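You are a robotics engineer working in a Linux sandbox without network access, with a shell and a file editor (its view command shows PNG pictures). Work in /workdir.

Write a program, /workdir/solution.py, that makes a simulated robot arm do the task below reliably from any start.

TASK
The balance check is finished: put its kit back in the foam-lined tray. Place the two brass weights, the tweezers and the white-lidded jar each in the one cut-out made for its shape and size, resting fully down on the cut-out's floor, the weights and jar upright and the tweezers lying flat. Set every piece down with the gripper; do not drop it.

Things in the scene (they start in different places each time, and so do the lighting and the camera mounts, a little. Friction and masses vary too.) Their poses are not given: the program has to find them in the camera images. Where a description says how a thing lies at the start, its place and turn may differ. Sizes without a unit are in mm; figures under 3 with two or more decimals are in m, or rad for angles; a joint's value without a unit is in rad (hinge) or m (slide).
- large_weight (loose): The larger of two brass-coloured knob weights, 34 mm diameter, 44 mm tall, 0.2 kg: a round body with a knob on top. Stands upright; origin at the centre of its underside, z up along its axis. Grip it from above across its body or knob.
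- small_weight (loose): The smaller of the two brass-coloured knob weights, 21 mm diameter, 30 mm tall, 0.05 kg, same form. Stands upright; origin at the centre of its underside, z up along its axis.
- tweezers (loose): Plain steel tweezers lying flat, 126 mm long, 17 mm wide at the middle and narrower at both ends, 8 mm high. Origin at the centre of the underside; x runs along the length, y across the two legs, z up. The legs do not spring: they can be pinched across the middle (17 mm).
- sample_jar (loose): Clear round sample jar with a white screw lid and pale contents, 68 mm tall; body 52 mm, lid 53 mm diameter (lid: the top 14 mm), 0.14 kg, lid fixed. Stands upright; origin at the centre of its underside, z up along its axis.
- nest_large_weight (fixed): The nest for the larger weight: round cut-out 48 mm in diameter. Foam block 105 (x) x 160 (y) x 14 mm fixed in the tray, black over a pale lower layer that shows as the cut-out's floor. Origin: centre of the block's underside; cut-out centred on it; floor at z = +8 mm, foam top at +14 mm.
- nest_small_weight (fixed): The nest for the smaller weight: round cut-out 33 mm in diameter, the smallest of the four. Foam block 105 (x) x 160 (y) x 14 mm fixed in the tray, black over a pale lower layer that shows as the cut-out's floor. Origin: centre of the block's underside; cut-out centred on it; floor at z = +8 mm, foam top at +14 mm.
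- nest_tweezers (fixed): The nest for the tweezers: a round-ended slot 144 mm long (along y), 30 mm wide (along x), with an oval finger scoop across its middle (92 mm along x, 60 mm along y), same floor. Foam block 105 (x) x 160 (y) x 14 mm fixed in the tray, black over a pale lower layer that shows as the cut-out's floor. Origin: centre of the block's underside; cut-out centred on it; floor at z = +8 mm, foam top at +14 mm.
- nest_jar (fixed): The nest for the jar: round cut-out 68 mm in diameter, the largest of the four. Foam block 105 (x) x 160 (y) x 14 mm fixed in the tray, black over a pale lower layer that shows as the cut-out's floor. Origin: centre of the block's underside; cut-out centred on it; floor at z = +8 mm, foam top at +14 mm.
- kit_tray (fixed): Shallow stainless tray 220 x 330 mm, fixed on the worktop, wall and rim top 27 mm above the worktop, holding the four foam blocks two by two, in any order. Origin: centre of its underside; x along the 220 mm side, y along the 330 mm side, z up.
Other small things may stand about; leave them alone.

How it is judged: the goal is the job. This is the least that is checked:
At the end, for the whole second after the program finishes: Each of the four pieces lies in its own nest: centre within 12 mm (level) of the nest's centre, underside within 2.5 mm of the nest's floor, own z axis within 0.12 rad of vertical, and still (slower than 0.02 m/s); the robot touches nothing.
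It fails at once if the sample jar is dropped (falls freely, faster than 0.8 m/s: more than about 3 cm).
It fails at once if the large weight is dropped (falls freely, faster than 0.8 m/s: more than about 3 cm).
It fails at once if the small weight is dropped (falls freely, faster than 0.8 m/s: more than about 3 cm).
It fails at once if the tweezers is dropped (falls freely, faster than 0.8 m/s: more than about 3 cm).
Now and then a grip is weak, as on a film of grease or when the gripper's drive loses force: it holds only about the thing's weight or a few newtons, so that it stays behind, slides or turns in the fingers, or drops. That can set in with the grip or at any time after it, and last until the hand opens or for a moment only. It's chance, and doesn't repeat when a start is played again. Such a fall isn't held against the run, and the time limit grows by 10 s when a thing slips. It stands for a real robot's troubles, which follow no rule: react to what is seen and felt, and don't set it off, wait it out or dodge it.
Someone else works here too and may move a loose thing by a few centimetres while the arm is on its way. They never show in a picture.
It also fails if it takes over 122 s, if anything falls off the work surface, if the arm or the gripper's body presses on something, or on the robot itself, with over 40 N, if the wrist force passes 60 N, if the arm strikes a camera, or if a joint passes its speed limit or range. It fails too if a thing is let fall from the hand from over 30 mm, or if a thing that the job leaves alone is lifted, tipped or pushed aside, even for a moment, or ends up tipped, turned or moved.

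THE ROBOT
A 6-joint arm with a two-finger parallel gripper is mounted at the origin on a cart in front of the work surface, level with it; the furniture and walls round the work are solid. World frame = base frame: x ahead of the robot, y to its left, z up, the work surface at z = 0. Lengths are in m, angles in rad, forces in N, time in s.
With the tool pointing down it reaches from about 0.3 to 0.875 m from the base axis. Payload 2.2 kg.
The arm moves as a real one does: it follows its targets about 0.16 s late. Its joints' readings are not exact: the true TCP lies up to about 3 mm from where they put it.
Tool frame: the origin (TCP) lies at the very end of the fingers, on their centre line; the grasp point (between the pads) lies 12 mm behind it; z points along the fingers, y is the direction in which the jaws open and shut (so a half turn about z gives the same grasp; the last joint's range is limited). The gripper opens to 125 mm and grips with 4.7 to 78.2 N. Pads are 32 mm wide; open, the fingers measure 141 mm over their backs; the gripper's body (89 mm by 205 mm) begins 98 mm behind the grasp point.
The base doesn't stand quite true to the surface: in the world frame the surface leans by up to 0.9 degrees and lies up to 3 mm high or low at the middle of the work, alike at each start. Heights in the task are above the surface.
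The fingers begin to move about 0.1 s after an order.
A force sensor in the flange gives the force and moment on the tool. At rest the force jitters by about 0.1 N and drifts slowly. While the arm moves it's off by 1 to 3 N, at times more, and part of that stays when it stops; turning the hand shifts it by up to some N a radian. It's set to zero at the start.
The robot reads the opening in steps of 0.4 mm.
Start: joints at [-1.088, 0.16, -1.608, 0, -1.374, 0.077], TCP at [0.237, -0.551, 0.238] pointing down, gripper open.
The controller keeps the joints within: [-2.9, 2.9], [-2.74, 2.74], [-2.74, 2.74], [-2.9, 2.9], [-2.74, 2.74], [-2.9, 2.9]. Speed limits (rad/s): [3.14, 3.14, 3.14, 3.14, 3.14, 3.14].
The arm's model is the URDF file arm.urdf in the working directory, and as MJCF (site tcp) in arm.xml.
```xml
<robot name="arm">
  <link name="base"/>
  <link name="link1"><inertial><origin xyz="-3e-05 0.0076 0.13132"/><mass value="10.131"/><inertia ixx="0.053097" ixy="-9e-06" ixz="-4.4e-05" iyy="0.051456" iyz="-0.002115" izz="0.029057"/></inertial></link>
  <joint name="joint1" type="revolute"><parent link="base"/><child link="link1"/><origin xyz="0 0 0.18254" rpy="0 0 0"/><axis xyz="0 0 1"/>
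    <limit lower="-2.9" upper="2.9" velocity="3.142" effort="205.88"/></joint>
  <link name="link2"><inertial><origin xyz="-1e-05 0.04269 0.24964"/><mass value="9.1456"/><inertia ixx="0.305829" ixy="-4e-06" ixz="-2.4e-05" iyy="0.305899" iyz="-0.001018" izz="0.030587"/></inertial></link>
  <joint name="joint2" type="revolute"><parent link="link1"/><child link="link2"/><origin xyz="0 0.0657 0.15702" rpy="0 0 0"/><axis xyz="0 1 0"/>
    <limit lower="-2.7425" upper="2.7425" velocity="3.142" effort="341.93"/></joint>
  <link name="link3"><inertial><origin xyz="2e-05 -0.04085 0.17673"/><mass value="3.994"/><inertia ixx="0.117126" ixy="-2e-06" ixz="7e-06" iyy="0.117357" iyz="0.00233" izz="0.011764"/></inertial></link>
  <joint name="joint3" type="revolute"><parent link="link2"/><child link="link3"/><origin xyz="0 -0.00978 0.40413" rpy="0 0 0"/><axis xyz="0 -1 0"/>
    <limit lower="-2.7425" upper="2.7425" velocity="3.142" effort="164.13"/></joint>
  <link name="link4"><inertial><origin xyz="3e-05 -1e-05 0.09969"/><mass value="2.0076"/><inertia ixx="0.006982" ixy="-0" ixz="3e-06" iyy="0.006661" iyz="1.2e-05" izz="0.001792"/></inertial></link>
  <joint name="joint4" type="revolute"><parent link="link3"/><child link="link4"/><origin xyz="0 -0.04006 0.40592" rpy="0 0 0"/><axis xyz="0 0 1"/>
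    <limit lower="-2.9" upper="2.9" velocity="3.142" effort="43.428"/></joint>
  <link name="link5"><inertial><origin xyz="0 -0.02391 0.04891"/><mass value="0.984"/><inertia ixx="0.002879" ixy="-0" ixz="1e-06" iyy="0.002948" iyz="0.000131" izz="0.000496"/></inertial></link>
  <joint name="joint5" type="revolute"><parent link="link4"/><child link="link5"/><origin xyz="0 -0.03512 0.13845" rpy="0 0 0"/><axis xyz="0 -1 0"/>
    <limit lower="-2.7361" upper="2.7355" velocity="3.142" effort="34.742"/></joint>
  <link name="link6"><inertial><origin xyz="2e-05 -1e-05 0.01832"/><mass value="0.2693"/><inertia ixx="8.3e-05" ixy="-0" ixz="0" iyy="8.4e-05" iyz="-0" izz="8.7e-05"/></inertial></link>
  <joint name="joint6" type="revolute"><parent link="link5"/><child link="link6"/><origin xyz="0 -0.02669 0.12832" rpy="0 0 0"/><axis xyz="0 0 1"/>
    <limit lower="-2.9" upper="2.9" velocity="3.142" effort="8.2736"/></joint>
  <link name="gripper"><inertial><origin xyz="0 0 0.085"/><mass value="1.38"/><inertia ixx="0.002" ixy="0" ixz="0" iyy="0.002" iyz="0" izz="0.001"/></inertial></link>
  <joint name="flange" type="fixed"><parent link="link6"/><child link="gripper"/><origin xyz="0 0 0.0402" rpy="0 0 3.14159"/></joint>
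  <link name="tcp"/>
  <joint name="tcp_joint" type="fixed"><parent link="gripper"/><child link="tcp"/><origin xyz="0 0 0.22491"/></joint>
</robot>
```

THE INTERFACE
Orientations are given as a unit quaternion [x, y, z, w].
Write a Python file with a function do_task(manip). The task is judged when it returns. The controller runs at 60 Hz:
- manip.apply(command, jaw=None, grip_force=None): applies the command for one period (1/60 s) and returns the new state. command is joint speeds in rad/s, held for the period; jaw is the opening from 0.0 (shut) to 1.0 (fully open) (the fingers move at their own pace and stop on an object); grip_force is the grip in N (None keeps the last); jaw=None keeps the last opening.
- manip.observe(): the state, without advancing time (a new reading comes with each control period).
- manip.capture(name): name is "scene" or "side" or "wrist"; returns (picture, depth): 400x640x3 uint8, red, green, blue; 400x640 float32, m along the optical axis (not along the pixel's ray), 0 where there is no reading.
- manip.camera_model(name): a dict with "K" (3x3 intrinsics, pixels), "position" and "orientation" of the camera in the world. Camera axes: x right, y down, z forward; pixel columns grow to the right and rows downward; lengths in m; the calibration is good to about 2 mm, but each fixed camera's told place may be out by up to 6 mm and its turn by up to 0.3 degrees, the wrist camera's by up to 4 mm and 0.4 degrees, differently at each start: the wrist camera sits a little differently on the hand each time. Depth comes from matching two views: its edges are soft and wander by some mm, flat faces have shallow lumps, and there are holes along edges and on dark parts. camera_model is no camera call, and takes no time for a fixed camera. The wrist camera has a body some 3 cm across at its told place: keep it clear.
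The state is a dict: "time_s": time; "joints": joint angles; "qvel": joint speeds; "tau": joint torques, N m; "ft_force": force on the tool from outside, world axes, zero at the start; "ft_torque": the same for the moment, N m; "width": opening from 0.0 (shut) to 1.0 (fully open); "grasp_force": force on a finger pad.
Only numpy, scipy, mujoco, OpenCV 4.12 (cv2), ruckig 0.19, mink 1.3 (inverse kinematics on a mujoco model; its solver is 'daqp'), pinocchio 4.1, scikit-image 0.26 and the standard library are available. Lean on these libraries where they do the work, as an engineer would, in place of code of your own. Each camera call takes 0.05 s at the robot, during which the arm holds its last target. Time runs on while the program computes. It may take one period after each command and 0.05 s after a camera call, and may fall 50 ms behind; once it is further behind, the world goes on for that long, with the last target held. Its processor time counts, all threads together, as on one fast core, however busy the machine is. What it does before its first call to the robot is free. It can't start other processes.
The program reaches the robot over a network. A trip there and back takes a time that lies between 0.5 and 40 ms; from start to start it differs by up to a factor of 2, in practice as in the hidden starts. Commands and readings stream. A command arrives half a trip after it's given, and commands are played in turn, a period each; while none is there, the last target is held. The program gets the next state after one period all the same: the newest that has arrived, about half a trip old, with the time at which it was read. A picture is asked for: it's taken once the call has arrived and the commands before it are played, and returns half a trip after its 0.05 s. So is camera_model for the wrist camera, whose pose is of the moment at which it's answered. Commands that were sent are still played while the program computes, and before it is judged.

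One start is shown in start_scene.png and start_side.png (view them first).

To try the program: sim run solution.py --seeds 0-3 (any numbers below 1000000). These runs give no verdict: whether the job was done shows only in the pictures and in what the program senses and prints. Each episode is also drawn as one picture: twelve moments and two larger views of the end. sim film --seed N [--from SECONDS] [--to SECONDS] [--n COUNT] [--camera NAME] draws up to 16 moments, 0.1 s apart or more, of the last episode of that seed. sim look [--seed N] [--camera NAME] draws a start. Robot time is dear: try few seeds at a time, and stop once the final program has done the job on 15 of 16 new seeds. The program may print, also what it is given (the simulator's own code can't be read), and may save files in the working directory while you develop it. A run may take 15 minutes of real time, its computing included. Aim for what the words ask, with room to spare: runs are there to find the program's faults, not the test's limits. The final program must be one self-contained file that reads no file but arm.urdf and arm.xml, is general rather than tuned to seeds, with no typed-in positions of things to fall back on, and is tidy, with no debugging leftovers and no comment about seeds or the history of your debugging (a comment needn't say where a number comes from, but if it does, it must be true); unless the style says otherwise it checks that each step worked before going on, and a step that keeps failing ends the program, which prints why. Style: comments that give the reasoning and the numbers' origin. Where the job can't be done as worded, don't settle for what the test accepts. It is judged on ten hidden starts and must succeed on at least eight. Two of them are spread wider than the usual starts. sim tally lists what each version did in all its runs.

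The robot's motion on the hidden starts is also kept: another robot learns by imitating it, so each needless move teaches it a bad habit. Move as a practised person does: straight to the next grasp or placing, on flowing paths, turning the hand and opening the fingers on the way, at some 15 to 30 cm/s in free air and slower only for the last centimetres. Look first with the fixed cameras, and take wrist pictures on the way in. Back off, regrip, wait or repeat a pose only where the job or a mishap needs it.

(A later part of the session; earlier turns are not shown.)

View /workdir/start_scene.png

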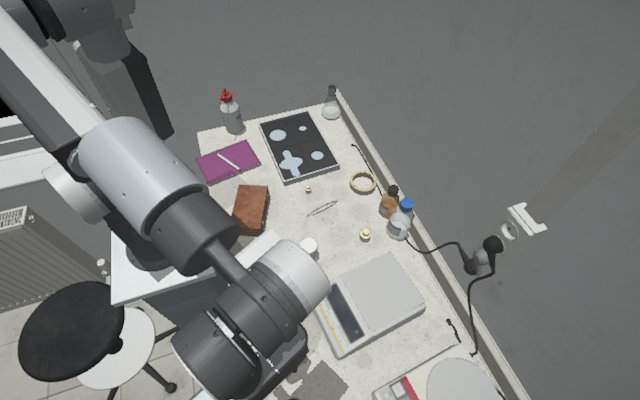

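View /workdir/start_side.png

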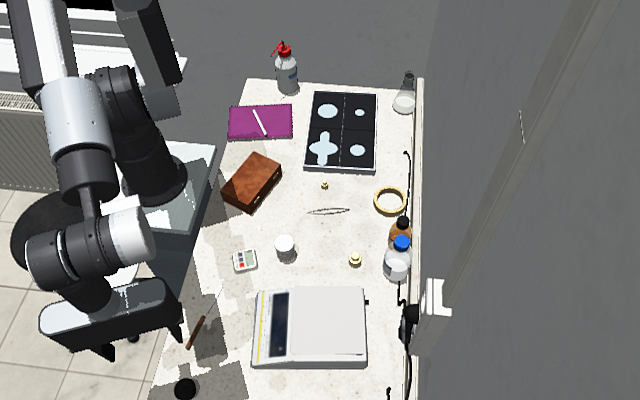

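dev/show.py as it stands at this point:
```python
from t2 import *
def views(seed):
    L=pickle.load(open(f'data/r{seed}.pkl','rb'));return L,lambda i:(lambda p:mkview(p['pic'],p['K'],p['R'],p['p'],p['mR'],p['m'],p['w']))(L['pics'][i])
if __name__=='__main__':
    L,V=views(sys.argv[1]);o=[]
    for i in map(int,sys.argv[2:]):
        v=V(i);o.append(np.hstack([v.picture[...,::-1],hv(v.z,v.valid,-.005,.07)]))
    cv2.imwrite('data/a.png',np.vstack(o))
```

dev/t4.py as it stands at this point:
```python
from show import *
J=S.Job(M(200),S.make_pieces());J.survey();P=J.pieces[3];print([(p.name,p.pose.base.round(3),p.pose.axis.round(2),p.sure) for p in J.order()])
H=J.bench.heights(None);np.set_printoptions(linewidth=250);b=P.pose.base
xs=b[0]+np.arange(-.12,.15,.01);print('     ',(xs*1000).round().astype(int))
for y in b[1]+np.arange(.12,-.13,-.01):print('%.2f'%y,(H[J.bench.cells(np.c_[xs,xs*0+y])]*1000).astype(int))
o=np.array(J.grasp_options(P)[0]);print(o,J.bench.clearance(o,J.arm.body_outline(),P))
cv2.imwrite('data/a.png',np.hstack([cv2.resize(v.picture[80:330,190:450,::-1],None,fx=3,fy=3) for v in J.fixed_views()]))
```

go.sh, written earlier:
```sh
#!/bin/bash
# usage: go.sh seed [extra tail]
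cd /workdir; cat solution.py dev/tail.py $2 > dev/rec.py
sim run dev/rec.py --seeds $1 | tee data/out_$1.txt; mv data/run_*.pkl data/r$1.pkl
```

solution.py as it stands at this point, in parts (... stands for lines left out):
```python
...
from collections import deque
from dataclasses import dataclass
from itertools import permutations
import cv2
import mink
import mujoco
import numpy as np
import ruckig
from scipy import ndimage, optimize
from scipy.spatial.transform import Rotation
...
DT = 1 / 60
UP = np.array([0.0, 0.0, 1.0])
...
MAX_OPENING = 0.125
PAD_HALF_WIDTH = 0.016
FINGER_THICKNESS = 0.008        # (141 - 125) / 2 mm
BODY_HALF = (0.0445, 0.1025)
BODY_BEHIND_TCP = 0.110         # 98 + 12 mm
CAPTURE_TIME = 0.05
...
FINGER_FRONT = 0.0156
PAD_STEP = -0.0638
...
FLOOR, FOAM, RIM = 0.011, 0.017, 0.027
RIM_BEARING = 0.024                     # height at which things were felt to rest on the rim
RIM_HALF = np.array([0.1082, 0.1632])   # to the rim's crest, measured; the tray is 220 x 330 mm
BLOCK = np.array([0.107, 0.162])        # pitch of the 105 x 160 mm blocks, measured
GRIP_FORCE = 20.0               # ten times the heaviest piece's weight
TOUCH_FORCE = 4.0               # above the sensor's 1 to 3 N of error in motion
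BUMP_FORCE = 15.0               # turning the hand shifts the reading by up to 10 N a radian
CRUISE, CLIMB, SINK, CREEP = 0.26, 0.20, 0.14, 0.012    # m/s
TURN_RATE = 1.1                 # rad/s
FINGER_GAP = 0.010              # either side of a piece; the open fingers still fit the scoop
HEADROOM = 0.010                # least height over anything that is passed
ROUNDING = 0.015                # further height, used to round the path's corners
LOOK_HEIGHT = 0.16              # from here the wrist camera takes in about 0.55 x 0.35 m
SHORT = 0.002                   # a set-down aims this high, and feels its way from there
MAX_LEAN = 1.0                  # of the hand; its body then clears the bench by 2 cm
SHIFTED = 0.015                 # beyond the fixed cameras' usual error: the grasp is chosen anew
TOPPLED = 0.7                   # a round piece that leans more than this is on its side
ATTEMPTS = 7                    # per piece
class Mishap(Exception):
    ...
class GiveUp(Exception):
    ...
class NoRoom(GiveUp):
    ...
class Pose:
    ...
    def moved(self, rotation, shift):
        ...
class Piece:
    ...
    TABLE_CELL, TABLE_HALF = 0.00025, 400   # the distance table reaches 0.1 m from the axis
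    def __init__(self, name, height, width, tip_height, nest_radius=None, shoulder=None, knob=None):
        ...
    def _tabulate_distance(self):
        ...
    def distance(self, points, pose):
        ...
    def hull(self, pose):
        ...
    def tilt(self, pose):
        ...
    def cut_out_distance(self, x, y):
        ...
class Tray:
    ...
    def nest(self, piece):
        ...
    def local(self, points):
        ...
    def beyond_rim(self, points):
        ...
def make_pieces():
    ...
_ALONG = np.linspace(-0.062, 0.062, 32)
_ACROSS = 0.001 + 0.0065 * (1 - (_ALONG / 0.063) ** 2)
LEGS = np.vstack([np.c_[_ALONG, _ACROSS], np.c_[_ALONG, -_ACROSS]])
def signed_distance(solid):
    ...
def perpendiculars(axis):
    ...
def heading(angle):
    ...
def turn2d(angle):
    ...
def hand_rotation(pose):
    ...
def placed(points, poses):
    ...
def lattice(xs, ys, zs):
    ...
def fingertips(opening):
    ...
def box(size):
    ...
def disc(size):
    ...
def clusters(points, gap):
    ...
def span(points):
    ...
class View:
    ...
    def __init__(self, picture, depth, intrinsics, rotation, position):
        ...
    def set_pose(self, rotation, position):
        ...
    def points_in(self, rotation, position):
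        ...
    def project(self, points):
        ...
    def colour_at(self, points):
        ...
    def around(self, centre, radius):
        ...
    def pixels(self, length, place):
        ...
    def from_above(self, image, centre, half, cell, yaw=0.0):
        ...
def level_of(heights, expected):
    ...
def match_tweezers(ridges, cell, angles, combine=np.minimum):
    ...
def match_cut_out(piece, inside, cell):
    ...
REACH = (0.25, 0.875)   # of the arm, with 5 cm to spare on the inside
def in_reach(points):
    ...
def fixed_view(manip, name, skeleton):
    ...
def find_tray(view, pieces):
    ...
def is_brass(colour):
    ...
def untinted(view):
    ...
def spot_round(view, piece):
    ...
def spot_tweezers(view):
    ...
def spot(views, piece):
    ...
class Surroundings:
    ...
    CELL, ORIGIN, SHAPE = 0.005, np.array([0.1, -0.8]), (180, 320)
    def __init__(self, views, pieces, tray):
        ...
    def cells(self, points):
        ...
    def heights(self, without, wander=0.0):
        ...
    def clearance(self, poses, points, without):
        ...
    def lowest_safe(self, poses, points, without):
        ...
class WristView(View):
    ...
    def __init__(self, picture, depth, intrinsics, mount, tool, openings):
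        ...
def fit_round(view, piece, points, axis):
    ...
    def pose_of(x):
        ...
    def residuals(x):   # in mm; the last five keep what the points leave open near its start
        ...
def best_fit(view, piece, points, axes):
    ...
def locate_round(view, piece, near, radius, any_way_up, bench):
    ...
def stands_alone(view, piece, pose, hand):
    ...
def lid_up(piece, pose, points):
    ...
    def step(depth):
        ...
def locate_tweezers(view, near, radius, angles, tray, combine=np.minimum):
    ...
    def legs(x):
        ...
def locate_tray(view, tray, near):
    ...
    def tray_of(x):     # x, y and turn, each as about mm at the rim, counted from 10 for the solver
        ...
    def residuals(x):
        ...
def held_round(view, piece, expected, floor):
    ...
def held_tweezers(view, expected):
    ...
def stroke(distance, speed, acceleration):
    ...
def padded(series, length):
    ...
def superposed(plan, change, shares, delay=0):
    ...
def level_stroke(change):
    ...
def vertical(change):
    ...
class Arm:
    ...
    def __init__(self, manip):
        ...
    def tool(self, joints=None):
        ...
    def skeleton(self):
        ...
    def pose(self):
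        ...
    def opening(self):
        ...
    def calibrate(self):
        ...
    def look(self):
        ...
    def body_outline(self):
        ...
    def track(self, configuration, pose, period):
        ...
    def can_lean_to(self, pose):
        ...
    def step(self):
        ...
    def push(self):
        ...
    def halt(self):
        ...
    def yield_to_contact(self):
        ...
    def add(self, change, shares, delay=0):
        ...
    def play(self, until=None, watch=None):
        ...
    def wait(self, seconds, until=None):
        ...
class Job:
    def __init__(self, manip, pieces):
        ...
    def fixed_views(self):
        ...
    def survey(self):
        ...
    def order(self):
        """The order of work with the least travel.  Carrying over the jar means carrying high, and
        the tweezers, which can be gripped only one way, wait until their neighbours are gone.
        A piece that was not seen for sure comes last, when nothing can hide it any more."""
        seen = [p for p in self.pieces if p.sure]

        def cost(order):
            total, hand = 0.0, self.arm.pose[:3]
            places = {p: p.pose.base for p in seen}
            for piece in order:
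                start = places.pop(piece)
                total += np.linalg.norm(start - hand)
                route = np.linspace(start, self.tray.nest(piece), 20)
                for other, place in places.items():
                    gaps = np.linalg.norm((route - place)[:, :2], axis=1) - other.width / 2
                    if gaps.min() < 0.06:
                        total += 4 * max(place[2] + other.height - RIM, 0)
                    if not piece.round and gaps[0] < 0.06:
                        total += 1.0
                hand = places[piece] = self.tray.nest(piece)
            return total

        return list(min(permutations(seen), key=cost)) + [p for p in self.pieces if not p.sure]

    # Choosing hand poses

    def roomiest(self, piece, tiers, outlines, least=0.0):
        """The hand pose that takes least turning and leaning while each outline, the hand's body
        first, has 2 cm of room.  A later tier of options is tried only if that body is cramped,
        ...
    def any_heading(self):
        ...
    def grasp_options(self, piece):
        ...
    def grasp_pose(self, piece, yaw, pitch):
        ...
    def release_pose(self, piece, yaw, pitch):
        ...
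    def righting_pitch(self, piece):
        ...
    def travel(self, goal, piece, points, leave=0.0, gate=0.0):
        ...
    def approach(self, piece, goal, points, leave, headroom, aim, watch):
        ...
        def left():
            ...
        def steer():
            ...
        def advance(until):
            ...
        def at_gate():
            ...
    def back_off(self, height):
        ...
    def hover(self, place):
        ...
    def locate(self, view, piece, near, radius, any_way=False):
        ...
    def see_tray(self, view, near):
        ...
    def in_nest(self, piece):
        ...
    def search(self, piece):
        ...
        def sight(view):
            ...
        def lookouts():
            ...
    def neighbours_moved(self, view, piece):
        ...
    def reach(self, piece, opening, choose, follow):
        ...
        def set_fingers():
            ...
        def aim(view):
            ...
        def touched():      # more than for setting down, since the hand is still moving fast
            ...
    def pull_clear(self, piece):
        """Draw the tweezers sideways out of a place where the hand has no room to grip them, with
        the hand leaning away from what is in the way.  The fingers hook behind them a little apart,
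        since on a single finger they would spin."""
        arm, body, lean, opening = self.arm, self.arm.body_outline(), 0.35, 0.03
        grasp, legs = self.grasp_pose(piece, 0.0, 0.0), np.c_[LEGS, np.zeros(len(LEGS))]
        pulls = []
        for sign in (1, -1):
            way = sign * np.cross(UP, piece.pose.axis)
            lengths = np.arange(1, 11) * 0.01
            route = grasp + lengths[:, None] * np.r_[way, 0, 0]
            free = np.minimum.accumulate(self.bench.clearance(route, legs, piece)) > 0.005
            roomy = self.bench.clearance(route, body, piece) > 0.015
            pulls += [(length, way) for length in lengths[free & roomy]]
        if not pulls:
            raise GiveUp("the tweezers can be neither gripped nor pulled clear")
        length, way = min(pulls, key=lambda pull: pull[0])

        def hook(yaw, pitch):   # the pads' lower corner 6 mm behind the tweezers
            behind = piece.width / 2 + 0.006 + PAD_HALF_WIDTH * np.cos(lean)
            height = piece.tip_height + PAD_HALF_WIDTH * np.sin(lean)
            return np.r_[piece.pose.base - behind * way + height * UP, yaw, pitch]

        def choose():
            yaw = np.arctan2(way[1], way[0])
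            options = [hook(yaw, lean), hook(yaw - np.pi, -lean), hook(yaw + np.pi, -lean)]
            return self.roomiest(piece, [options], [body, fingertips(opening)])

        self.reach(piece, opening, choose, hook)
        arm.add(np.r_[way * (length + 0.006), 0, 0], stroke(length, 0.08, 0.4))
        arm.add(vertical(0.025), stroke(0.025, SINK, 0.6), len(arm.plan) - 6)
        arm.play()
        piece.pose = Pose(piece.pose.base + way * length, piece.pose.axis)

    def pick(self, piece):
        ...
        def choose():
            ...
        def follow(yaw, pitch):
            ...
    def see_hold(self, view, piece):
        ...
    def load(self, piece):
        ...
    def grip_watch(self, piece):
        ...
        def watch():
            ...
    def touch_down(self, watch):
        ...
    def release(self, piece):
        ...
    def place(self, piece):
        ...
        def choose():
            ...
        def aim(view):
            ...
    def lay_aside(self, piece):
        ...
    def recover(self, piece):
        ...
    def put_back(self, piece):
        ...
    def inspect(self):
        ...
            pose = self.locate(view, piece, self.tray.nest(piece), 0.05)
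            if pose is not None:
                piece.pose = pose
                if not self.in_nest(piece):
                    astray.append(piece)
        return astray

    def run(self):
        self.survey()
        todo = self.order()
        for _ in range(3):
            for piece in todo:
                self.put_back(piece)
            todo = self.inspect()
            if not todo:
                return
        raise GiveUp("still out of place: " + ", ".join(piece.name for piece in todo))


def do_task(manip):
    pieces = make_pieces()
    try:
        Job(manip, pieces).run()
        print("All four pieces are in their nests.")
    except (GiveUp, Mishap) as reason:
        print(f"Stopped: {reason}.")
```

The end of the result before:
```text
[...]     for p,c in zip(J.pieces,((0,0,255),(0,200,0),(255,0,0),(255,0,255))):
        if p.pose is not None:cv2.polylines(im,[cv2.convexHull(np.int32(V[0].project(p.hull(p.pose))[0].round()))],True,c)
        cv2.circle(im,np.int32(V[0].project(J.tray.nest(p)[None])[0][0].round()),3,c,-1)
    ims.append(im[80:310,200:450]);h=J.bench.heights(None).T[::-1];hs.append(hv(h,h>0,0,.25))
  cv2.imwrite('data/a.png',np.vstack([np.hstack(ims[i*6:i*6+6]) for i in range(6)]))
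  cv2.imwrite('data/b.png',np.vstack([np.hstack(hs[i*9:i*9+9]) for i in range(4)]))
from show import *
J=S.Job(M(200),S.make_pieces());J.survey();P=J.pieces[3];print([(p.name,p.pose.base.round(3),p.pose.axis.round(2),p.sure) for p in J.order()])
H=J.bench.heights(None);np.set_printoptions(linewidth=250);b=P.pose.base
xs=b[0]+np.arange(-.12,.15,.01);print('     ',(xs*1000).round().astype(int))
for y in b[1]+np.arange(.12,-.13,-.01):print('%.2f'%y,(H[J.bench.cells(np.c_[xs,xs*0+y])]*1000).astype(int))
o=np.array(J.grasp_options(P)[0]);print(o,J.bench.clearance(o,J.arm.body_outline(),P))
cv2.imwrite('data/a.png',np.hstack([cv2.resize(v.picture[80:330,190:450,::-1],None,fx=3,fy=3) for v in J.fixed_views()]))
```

```bash
cd /workdir; sed -n 1,62p solution.py; sed -n 500,566p solution.py; sed -n 938,968p solution.py
cat > dev/t10.py <<'E'
from show import *
J=S.Job(M(200),S.make_pieces());J.survey();P=J.pieces[3]
print([(p.name,p.pose.base.round(3)) for p in J.pieces],J.tray.centre)
np.set_printoptions(linewidth=200,suppress=True)
def table():
  body=J.arm.body_outline();grasp=J.grasp_pose(P,0,0);legs=np.c_[S.LEGS,np.zeros(len(S.LEGS))]
  for sign in(1,-1):
    way=sign*np.cross(S.UP,P.pose.axis);L=np.arange(0,16)*.01
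    route=grasp+L[:,None]*np.r_[way,0,0]
    print(way.round(2));print(' legs',(J.bench.clearance(route,legs,P)*1000).round());print(' body',(J.bench.clearance(route,body,P)*1000).round())
    yaw=np.arctan2(way[1],way[0]);lean=.35
    behind=P.width/2+.006+S.PAD_HALF_WIDTH*np.cos(lean);h=P.tip_height+S.PAD_HALF_WIDTH*np.sin(lean)
    o=np.array([np.r_[P.pose.base-behind*way+h*S.UP,y,l] for y,l in((yaw,lean),(yaw-np.pi,-lean),(yaw+np.pi,-lean))])
    print(' hook',o[:,3],J.bench.clearance(o,body,P),J.bench.clearance(o,S.fingertips(.03),P),[J.arm.can_lean_to(a) for a in o])
table()
for p in J.pieces[:3]:p.pose=S.Pose(J.tray.nest(p),S.UP)
table()
E
PYTHONPATH=dev python dev/t10.py; PYTHONPATH=dev python dev/t4.py
```

```text
"""Put the two weights, the tweezers and the jar back into their cut-outs in the foam tray.

The fixed cameras give a first fix (good to about 1 cm) on the pieces and the nests, and a height
map of everything else.  The wrist camera, calibrated on the robot's own fingers, refines piece and
nest on the way in, measures how the piece sits in the hand, and checks the result on the way out.
Motions are sums of overlapping jerk-limited strokes, so corners are rounded and a correction can
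be added to a move that is under way.

Units: m, rad, N, s.  A hand pose is (x, y, z, yaw, pitch) of the TCP; at pitch 0 it points down.
"""
from collections import deque
from dataclasses import dataclass
from itertools import permutations

import cv2
import mink
import mujoco
import numpy as np
import ruckig
from scipy import ndimage, optimize
from scipy.spatial.transform import Rotation

cv2.setNumThreads(1)  # processor time is charged for all threads together

DT = 1 / 60
UP = np.array([0.0, 0.0, 1.0])

# The hand, from the task's description.
MAX_OPENING = 0.125
PAD_HALF_WIDTH = 0.016
FINGER_THICKNESS = 0.008        # (141 - 125) / 2 mm
BODY_HALF = (0.0445, 0.1025)
BODY_BEHIND_TCP = 0.110         # 98 + 12 mm
CAPTURE_TIME = 0.05
# The fingers as the wrist camera shows them, averaged over 36 starts so that its mounting error
# cancels: tool x of the face towards the camera, and tool z of the step at the pad's upper end.
FINGER_FRONT = 0.0156
PAD_STEP = -0.0638

# The tray.  Heights are above the worktop: the blocks' 8 and 14 mm plus the tray's bottom, which
# measures 3 mm in the wrist camera.
FLOOR, FOAM, RIM = 0.011, 0.017, 0.027
RIM_BEARING = 0.024                     # height at which things were felt to rest on the rim
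RIM_HALF = np.array([0.1082, 0.1632])   # to the rim's crest, measured; the tray is 220 x 330 mm
BLOCK = np.array([0.107, 0.162])        # pitch of the 105 x 160 mm blocks, measured

GRIP_FORCE = 20.0               # ten times the heaviest piece's weight
TOUCH_FORCE = 4.0               # above the sensor's 1 to 3 N of error in motion
BUMP_FORCE = 15.0               # turning the hand shifts the reading by up to 10 N a radian
CRUISE, CLIMB, SINK, CREEP = 0.26, 0.20, 0.14, 0.012    # m/s
TURN_RATE = 1.1                 # rad/s
FINGER_GAP = 0.010              # either side of a piece; the open fingers still fit the scoop
HEADROOM = 0.010                # least height over anything that is passed
ROUNDING = 0.015                # further height, used to round the path's corners
LOOK_HEIGHT = 0.16              # from here the wrist camera takes in about 0.55 x 0.35 m
SHORT = 0.002                   # a set-down aims this high, and feels its way from there
MAX_LEAN = 1.0                  # of the hand; its body then clears the bench by 2 cm
SHIFTED = 0.015                 # beyond the fixed cameras' usual error: the grasp is chosen anew
TOPPLED = 0.7                   # a round piece that leans more than this is on its side
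ATTEMPTS = 7                    # per piece




class Surroundings:
    """Height map of the bench, for choosing grasps and the height at which to travel."""

    CELL, ORIGIN, SHAPE = 0.005, np.array([0.1, -0.8]), (180, 320)

    def __init__(self, views, pieces, tray):
        self.pieces = pieces
        self.fixed = np.zeros(self.SHAPE, np.float32)
        for view in views:
            hidden = np.uint8(view.hand)
            for piece in pieces:    # the pieces move, so they are drawn in afresh each time
                if piece.round and piece.sure:
                    outline = cv2.convexHull(np.int32(view.project(piece.hull(piece.pose))[0]))
                    cv2.fillConvexPoly(hidden, outline, 1)
                    cv2.polylines(hidden, [outline], True, 1, 9)
            points = view.points[view.clean & (hidden == 0) & (view.z > 0.010) & (view.z < 0.45)]
            np.maximum.at(self.fixed, self.cells(points), points[:, 2])
        self.fixed = cv2.morphologyEx(self.fixed, cv2.MORPH_CLOSE, box(3))
        # The thin rim is blurred away in the depth, so the tray is drawn from its description.
        places = np.indices(self.SHAPE).transpose(1, 2, 0) * self.CELL + self.ORIGIN
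        beyond = tray.beyond_rim(places)
        self.fixed[beyond < 0] = FOAM
        rim = abs(beyond) < self.CELL
        self.fixed[rim] = np.maximum(self.fixed[rim], RIM)

    def cells(self, points):
        index = np.int32(np.round((points[..., :2] - self.ORIGIN) / self.CELL))
        return tuple(np.clip(index[..., k], 0, self.SHAPE[k] - 1) for k in (0, 1))

    def heights(self, without, wander=0.0):
        """The map with the pieces drawn in; those still loose may have been moved by `wander`."""
        heights = self.fixed.copy()
        for piece in self.pieces:
            if piece is not without and piece.pose is not None:
                hull = piece.hull(piece.pose)
                layer = np.zeros_like(heights)
                outline = cv2.convexHull(np.stack(self.cells(hull)[::-1], 1))
                cv2.fillConvexPoly(layer, outline, float(hull[:, 2].max()))
                if not piece.done:
                    layer = cv2.dilate(layer, disc(2 * wander / self.CELL))
                heights = np.maximum(heights, layer)
        return heights

    def clearance(self, poses, points, without):
        """For each hand pose, the least level distance of the tool-frame points from anything
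        that stands as high as they are."""
        heights, world = self.heights(without), placed(points, poses)
        levels = np.int32(np.maximum(world[..., 2], 0.005) / 0.005)
        rows, cols = self.cells(world)
        gaps = np.zeros(levels.shape)
        for level in np.unique(levels):
            here = levels == level
            gaps[here] = signed_distance(heights > level * 0.005)[rows[here], cols[here]]
        return gaps.min(1) * self.CELL

    def lowest_safe(self, poses, points, without):
        """For each hand pose, the lowest TCP height at which the points pass over everything
        within 1 cm, which is about the map's error."""
        heights = cv2.dilate(self.heights(without, wander=0.03), disc(0.02 / self.CELL))
        world = placed(points, poses * (1, 1, 0, 1, 1))
        return (heights[self.cells(world)] - world[..., 2]).max(1) + HEADROOM


# ---------------------------------------------------------------------------- the wrist camera

        return WristView(picture, depth, self.K, (self.mount_rotation, self.mount),
                         self.tool(joints), [s["width"] * MAX_OPENING for s in (before, after)])

    def body_outline(self):
        """Tool-frame points on the undersides of the gripper's body, the camera and the wrist."""
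        half_x, half_y = BODY_HALF
        # The body is entered 1 cm low, since thin tall things read short in the depth.
        body = lattice(np.linspace(-half_x, half_x, 7), np.linspace(-half_y, half_y, 15),
                       [0.010 - BODY_BEHIND_TCP])
        camera = self.mount + lattice([-0.02, 0, 0.02], [-0.02, 0, 0.02], [0.025])
        wrist = lattice([-0.07, 0, 0.07], [-0.07, 0, 0.07], [-0.26, -0.33, -0.40, -0.46])
        return np.vstack([body, camera, wrist])

    def track(self, configuration, pose, period):
        """Move a joint configuration towards a hand pose for one period; returns the speeds."""
        self.task.set_target(mink.SE3.from_rotation_and_translation(
            mink.SO3.from_matrix(hand_rotation(pose)), pose[:3]))
        speeds = mink.solve_ik(configuration, [self.task], period, "daqp", 1e-6, limits=self.limits)
        configuration.integrate_inplace(speeds, period)
        return speeds

    def can_lean_to(self, pose):
        """Whether the joints get to a pose with the wrist well bent all the way.  Leaning towards
        the base straightens it, and near straight its other two joints would have to race."""
        trial = mink.Configuration(self.model, self.target.q)
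        for share in np.minimum(np.arange(1, 11) / 8, 1):
            self.track(trial, self.pose + share * (pose - self.pose), 1.0)
            if abs(trial.q[4]) < 0.4:
                return False
        return np.linalg.norm(self.task.compute_error(trial)) < 0.002

Traceback (most recent call last):
  File "/workdir/dev/t10.py", line 1, in <module>
    from show import *
  File "/workdir/dev/show.py", line 1, in <module>
    from t2 import *
  File "/workdir/dev/t2.py", line 1, in <module>
    from t1 import *
  File "/workdir/dev/t1.py", line 2, in <module>
    from u import *
  File "/workdir/dev/u.py", line 1, in <module>
    import pickle,cv2,numpy as np
ModuleNotFoundError: No module named 'cv2'
Traceback (most recent call last):
  File "/workdir/dev/t4.py", line 1, in <module>
    from show import *
  File "/workdir/dev/show.py", line 1, in <module>
    from t2 import *
  File "/workdir/dev/t2.py", line 1, in <module>
    from t1 import *
  File "/workdir/dev/t1.py", line 2, in <module>
    from u import *
  File "/workdir/dev/u.py", line 1, in <module>
    import pickle,cv2,numpy as np
ModuleNotFoundError: No module named 'cv2'
```

```bash
cd /workdir; python dev/t10.py; python dev/t4.py
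```

```text
[('large weight', array([ 0.551, -0.143,  0.   ])), ('small weight', array([ 0.412, -0.108,  0.   ])), ('jar', array([ 0.596, -0.047,  0.   ])), ('tweezers', array([ 0.656, -0.212,  0.   ]))] [0.54333189 0.25338301 0.        ]
[-0.97  0.24  0.  ]
 legs [ 30.  32.  32.  38.  38.  40.  30.  22.  12.   2.  -4. -13. -13. -11.  -2.   8.]
 body [-18. -18. -22. -18. -13.  -2.   2.  12.  22.  32.  40.  51.  61.  72.  82.  92.]
 hook [ 2.89724656 -0.2443461   6.03883921] [0.0134845 0.0134845 0.0134845] [0.0025 0.0025 0.0025] [np.False_, np.True_, False]
[ 0.97 -0.24 -0.  ]
 legs [ 30.  22.  11.   4.  -2. -11. -19. -26. -22. -25. -22. -25. -28. -28. -28. -22.]
 body [-18. -22. -18. -18. -22. -18. -18. -22. -18. -18. -18. -18. -18. -18. -18. -18.]
 hook [-0.2443461  -3.38593875  2.89724656] [-0.0075 -0.0075 -0.0075] [0.05543799 0.05543799 0.05543799] [np.True_, np.False_, np.False_]
[-0.97  0.24  0.  ]
 legs [30. 32. 32. 38. 38. 44. 46. 55. 59. 66. 68. 72. 72. 78. 79. 84.]
 body [-18. -18. -22. -18. -13.  -2.   2.  12.  22.  32.  40.  51.  61.  72.  82.  92.]
 hook [ 2.89724656 -0.2443461   6.03883921] [0.0134845 0.0134845 0.0134845] [0.0025 0.0025 0.0025] [np.False_, np.True_, False]
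[ 0.97 -0.24 -0.  ]
 legs [ 30.  22.  11.   4.  -2. -11. -19. -26. -22. -25. -22. -25. -28. -28. -28. -22.]
 body [-18. -22. -18. -18. -22. -18. -18. -22. -18. -18. -18. -18. -18. -18. -18. -18.]
 hook [-0.2443461  -3.38593875  2.89724656] [-0.0075 -0.0075 -0.0075] [0.05942249 0.05942249 0.05942249] [np.True_, np.False_, np.False_]
[('tweezers', array([ 0.656, -0.212,  0.   ]), array([0.24, 0.97, 0.  ]), True), ('small weight', array([ 0.412, -0.108,  0.   ]), array([0., 0., 1.]), True), ('jar', array([ 0.596, -0.047,  0.   ]), array([0., 0., 1.]), True), ('large weight', array([ 0.551, -0.143,  0.   ]), array([0., 0., 1.]), True)]
      [536 546 556 566 576 586 596 606 616 626 636 646 656 666 676 686 696 706 716 726 736 746 756 766 776 786 796]
-0.09 [  0   0   0   0   0   0   0   0   0   0   0   0   0   0   0   0   0   0   0   0   0   0   0   0   0  63 387]
-0.10 [  0   0   0   0   0   0   0   0   0   0   0   0   0   0   0   0   0   0   0   0   0   0   0   0   0  64 389]
-0.11 [  0   0   0   0   0   0   0   0   0   0   0   0   0   0   0   0   0   0   0   0   0   0   0   0  67  65 410]
-0.12 [  0   0   0   0   0   0   0   0   0   0   0   0   0   0   0   0   0   0   0  87   0   0   0   0  77  70 415]
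-0.13 [  0  44  44   0   0   0   0   0   0   0   0   0   0   0   0   0   0   0   0  95 126 133  91  91  64  64 447]
-0.14 [ 44  44  44  44   0   0   0   0   0   0   0   0   0   0   0   0   0   0   0  96 132 133 103  96  63  63 447]
-0.15 [ 44  44  44  44   0   0   0   0   0   0   0   0   0   0   0   0   0   0   0  91 112 126 100   0   0  63 446]
-0.16 [  0  44  44   0   0   0   0   0   0   0   0   0   0   8   0   0   0   0   0   0  84  88   0   0   0  62 436]
-0.17 [  0   0   0   0   0   0   0   0   0   0   0   0   0   8   0   0   0   0   0   0   0   0   0   0   0  65 442]
-0.18 [  0   0   0   0   0   0   0   0   0   0   0   0   8   8   0   0   0   0   0   0   0   0   0   0   0  65 416]
-0.19 [  0   0   0   0   0   0   0   0   0   0   0   0   8   8   0   0   0   0   0   0   0   0   0   0   0  67 399]
-0.20 [  0   0   0   0   0   0   0   0   0   0   0   0   8   8   0   0   0   0 111 122 160 164 159   0   0  71 399]
-0.21 [  0   0   0   0   0   0   0   0   0   0   0   0   8   8   0   0   0   0 119 158 168 167 164 119  68  68 399]
-0.22 [  0   0   0   0   0   0   0   0   0   0   0   8   8   8   0   0   0 102 120 160 167 167 163 117  68  67 420]
-0.23 [  0   0   0   0   0   0   0   0   0   0   0   8   8   0   0   0   0   0 114 124 162 163 130 117  64  66 429]
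-0.24 [  0   0   0   0   0   0   0   0   0   0   0   8   8   0   0   0   0   0 107 115 121 123 120 116  61  64 397]
-0.25 [  0   0   0   0   0   0   0   0   0   0   0   8   8   0   0   0   0   0   0  82 101 106 102  10  26  63 432]
-0.26 [  0   0   0   0   0   0   0   0   0   0   0   8   0   0   0   0   0   0   0   0   0   0  11  10  34  65 432]
-0.27 [  0   0   0   0   0   0   0   0   0   0   0   8   0   0   0   0   0   0   0   0   0   0  12  13  28  64 438]
-0.28 [  0   0   0   0   0   0   0   0   0   0   0   0   0   0   0   0   0   0   0   0   0   0  18  18  28  63 448]
-0.29 [  0   0   0   0   0   0   0   0   0   0   0   0   0   0  10   0   0   0   0   0   0  12  22  16  53  63 408]
-0.30 [  0   0   0   0   0   0   0   0   0   0   0   0   0   0   0   0   0   0   0   0   0  11  11  16  58  64 408]
-0.31 [  0   0   0   0   0   0   0  76  76  81  86  88  86   0   0  14   0   0   0   0   0   0   0  22  58  63 411]
-0.32 [ 82  82  79  79  86  89  89  90  88  88  88  89  88  46  42   0   0   0   0   0   0   0   0  40  61  63 401]
-0.33 [ 87  89  89  89  90  91  92  92  90  89  90  89  88  74  12   0   0   0   0   0   0   0  51  42  42   0 401]
[[ 6.56500000e-01 -2.12000000e-01  1.50000000e-03 -4.95673508e+00  0.00000000e+00]
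 [ 6.56500000e-01 -2.12000000e-01  1.50000000e-03 -1.81514242e+00  0.00000000e+00]
 [ 6.56500000e-01 -2.12000000e-01  1.50000000e-03  1.32645023e+00  0.00000000e+00]
 [ 6.56500000e-01 -2.12000000e-01  1.50000000e-03  4.46804289e+00  0.00000000e+00]
 [ 6.56500000e-01 -2.12000000e-01  1.50000000e-03  7.60963554e+00  0.00000000e+00]] [-0.0185 -0.0185 -0.0185 -0.0185 -0.0185]
```

```bash
cd /workdir; sed -n 62,106p solution.py; sed -n 966,1018p solution.py; cat dev/ed.py dev/go.sh
```

```text

class Mishap(Exception):
    """A step did not work; the piece is looked for and tried again."""


class GiveUp(Exception):
    """The job cannot go on."""


class NoRoom(GiveUp):
    """The hand does not fit in where it has to go."""


# ---------------------------------------------------------------------------------- the pieces

@dataclass
class Pose:
    """Centre of a piece's underside, and its axis (the tweezers' length, else its own z)."""
    base: np.ndarray
    axis: np.ndarray

    def moved(self, rotation, shift):
        return Pose(rotation @ self.base + shift, rotation @ self.axis)


class Piece:
    """What is known of a piece: its shape, how to hold it, and where it is."""

    TABLE_CELL, TABLE_HALF = 0.00025, 400   # the distance table reaches 0.1 m from the axis

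    def __init__(self, name, height, width, tip_height, nest_radius=None, shoulder=None, knob=None):
        self.name, self.height, self.width, self.knob = name, height, width, knob
        self.tip_height = tip_height    # of the fingertips over the underside, when gripped
        self.nest_radius = nest_radius
        self.round = nest_radius is not None
        self.pose = None
        self.sure = False               # that the pose is more than a guess
        self.done = False               # seen to sit in its nest
        if self.round:
            r, top = width / 2, (knob or width) / 2
            self.shoulder = shoulder = shoulder or height
            self.profile = np.array([(0, 0), (r, 0), (r, shoulder), (top, shoulder), (top, height),
                                     (0, height)])
            self._tabulate_distance()

                return False
        return np.linalg.norm(self.task.compute_error(trial)) < 0.002

    def step(self):
        if len(self.plan) > 1:
            self.plan = self.plan[1:]
        speeds = self.track(self.target, self.pose, DT)
        self.state = self.manip.apply(speeds, jaw=self.jaw / MAX_OPENING, grip_force=GRIP_FORCE)
        self.forces.append(self.state["ft_force"])

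    def push(self):
        """The force that has come on in the last 0.3 s or so; the sensor's offset wanders."""
        forces = np.array(self.forces)
        return forces[-2:].mean(0) - np.median(forces[:12], axis=0)

    def halt(self):
        """Drop the rest of the plan; the lagging arm coasts to the pose commanded last."""
        self.plan = self.plan[:1]

    def yield_to_contact(self):
        """Take the target back to where the hand is, so that it stops pressing."""
        back = np.r_[self.tool()[1] - self.pose[:3], 0, 0]
        self.plan = superposed(self.plan[:1], back, np.array([0.5, 0.8, 1.0]))

    def add(self, change, shares, delay=0):
        self.plan = superposed(self.plan, change, shares, delay)

    def play(self, until=None, watch=None):
        """Follow the plan to its end, or until a condition holds; says whether it held."""
        while not (until and until()):
            if len(self.plan) == 1:
                return False
            self.step()
            if np.linalg.norm(self.push()) > BUMP_FORCE:
                self.yield_to_contact()
                while len(self.plan) > 1:
                    self.step()
                self.forces.clear()
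                raise Mishap("the hand bumped into something")
            if watch:
                watch()
        return True

    def wait(self, seconds, until=None):
        """Go on for at most so long, with the plan or at its end; says whether `until` held."""
        for _ in range(round(seconds / DT)):
            self.step()
            if until and until():
                return True
        return False


# ------------------------------------------------------------------------------------- the job
s=open('/workdir/solution.py').read()
def rep(a,b):
    global s
    assert s.count(a)>=1,a
    s=s.replace(a,b)
def cut(a,b,new):
    global s
    i=s.index(a);j=s.index(b,i);s=s[:i]+new+s[j:]
def save():open('/workdir/solution.py','w').write(s)
#!/bin/bash
# usage: go.sh seed [extra tail]
cd /workdir; cat solution.py dev/tail.py $2 > dev/rec.py
sim run dev/rec.py --seeds $1 | tee data/out_$1.txt; mv data/run_*.pkl data/r$1.pkl
```

```bash
cd /workdir; cat > dev/e1.py <<'E'
from ed import *
rep('''        the tweezers, which can be gripped only one way, wait until their neighbours are gone.
        A piece that was not seen for sure comes last, when nothing can hide it any more."""
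        seen = [p for p in self.pieces if p.sure]
''','''        the tweezers, which can be gripped only one way, wait until their neighbours are gone.
        Last comes a piece that was not seen for sure, when nothing can hide it any more, or one
        that has to be pulled clear, when nothing is in the way any more."""
        seen = [p for p in self.pieces if p.sure and not self.hemmed_in(p)]
''')
rep('''        return list(min(permutations(seen), key=cost)) + [p for p in self.pieces if not p.sure]
''','''        return list(min(permutations(seen), key=cost)) + [p for p in self.pieces if p not in seen]

    def hemmed_in(self, piece):
        if piece.round:
            return False
        grasp = self.grasp_pose(piece, 0.0, 0.0)
        return self.bench.clearance(grasp[None], self.arm.body_outline(), piece)[0] < 0
''')
rep("lengths = np.arange(1, 11) * 0.01","lengths = np.arange(1, 15) * 0.01")
rep('raise GiveUp("the tweezers can be neither','raise NoRoom("the tweezers can be neither')
rep("lower corner 6 mm behind","lower corner 4 mm behind")
rep("behind = piece.width / 2 + 0.006 +","behind = piece.width / 2 + 0.004 +")
rep("way * (length + 0.006)","way * (length + 0.004)")
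cut("    def run(self):","def do_task",'''    def work_through(self, pieces):
        """Put the pieces back in turn.  One that there is no room for gets a second turn after the
        others, which may be what is in the way."""
        later = []
        for piece in pieces:
            try:
                self.put_back(piece)
            except NoRoom:
                if self.hold is not None or piece is pieces[-1]:
                    raise
                later.append(piece)
        for piece in later:
            self.put_back(piece)

    def run(self):
        self.survey()
        todo = self.order()
        for _ in range(3):
            self.work_through(todo)
            todo = self.inspect()
            if not todo:
                return
        raise GiveUp("still out of place: " + ", ".join(piece.name for piece in todo))


''')
save()
E
(cd dev; python e1.py); dev/go.sh 200 | tail -50
```

```text
seed 200: ran (19.37 s, 0.45 s of it while the program computed)
  peaks (forces smoothed over 0.04 s; joint_speed as a share of its limit): {'wrist_N': 10.26, 'joint_speed': 0.2}
  printed:
    0.07 PICK small weight [ 409.8 -108.5    0. ] ax [0. 0. 1.] nest [479.7 180.1  11. ]
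       2.54 #1 locate_round ['small weight'] [ 412.3 -113.    -1.7] ax [ 0.03 -0.02  1.  ] 29ms
       2.92 #2 locate_round ['small weight'] [ 412.7 -114.5   -1.7] ax [ 0.01 -0.01  1.  ] 20ms
       3.62 held [-1.5  0.   9.9] ax [ 0.01  0.   -1.  ] w 19.6 pose [ 0.4127 -0.1146  0.0073 -0.7728  0.    ]
       5.11 #3 held_round ['small weight'] [459.2  92.1  54.1] ax [ 0.02 -0.02  1.  ] 14ms
          hold [-1.6 -0.1  8.5] ax [ 0.03  0.   -1.  ]
       5.11 #3 locate_tray [] [542.  249.6  -1.3] yaw -7.02 19ms
       5.48 #4 held_round ['small weight'] [476.  157.4  45.6] ax [ 0.01 -0.05  1.  ] 18ms
          hold [-1.7 -0.4  8.5] ax [ 0.04  0.03 -1.  ]
       5.48 #4 locate_tray [] [541.5 247.6  -1.6] yaw -6.94 26ms
       6.15 contact tcp [480.9 171.9  18.1] cmd 15.0 end 9.9 push [-0.9 -0.1  4.6]
       6.53 #5 locate_round ['small weight'] [480.  173.3   9.6] ax [ 0.03 -0.04  1.  ] 25ms
    6.53 PICK jar [596.7 -44.2   0. ] ax [0. 0. 1.] nest [584.9 160.7   9.4]
       7.78 #6 locate_round ['jar'] [ 5.941e+02 -4.770e+01 -5.000e-01] ax [-0.01  0.01  1.  ] 36ms
       8.16 #7 locate_round ['jar'] [594.5 -46.7  -1.3] ax [-0.01  0.    1.  ] 54ms
       8.97 held [-1.   0.  31.2] ax [-0.01  0.   -1.  ] w 52.0 pose [ 0.5942 -0.0466  0.0287 -0.7728  0.    ]
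       10.19 #8 held_round ['jar'] [588.1  71.9  56. ] ax [-0.01  0.    1.  ] 20ms
          hold [-2.4 -0.4 30.3] ax [-0.01  0.   -1.  ]
       10.19 #8 locate_tray [] [541.7 248.3  -1.4] yaw -7.04 16ms
       10.57 #9 held_round ['jar'] [586.2 140.1  45.9] ax [-0.  0.  1.] 16ms
          hold [-2.5 -0.3 30.3] ax [-0.  0. -1.]
       10.57 #9 locate_tray [] [542.  247.1  -1.3] yaw -6.93 28ms
       11.25 contact tcp [588.3 157.5  39.9] cmd 36.9 end 32.0 push [-0.5 -0.3  4.3]
       11.63 #10 locate_round ['jar'] [587.4 159.2   9.7] ax [-0.01  0.    1.  ] 57ms
    11.63 PICK large weight [ 551.1 -143.1    0. ] ax [0. 0. 1.] nest [604.9 321.1   9.7]
       13.24 #11 locate_round ['large weight'] [ 5.517e+02 -1.442e+02 -4.000e-01] ax [-0.    0.02  1.  ] 25ms
       13.62 #12 locate_round ['large weight'] [ 551.4 -145.2   -1.5] ax [-0.01  0.02  1.  ] 28ms
       14.41 held [-1.  0. 11.] ax [-0.02  0.   -1.  ] w 33.1 pose [ 0.5513 -0.1451  0.0085 -0.7728  0.    ]
       16.59 #13 held_round ['large weight'] [594.  232.5  94.6] ax [ 0.   -0.01  1.  ] 17ms
          hold [-2.9  0.3  9.5] ax [ 0.01  0.   -1.  ]
       16.59 #13 locate_tray [] [542.7 249.4  -2.7] yaw -7.03 21ms
       16.98 #14 held_round ['large weight'] [604.3 302.6  50.9] ax [-0.   -0.01  1.  ] 12ms
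          hold [-2.7 -0.3  9.5] ax [ 0.    0.01 -1.  ]
       16.98 #14 locate_tray [] [542.2 248.3  -3.2] yaw -7.02 20ms
       17.62 contact tcp [608.8 319.8  18.6] cmd 14.6 end 9.4 push [-0.6  0.4  5.4]
       17.99 #15 locate_round ['large weight'] [607.1 321.8   9.2] ax [-0.   -0.01  1.  ] 29ms
    17.99 PICK tweezers [ 656.5 -210.     0. ] ax [0.24 0.97 0.  ] nest [499.  335.2   7.8]
    Stopped: the tweezers can be neither gripped nor pulled clear.
seed 200 drawn, picture: /workdir/pics/film_66_200.png
1 run
```

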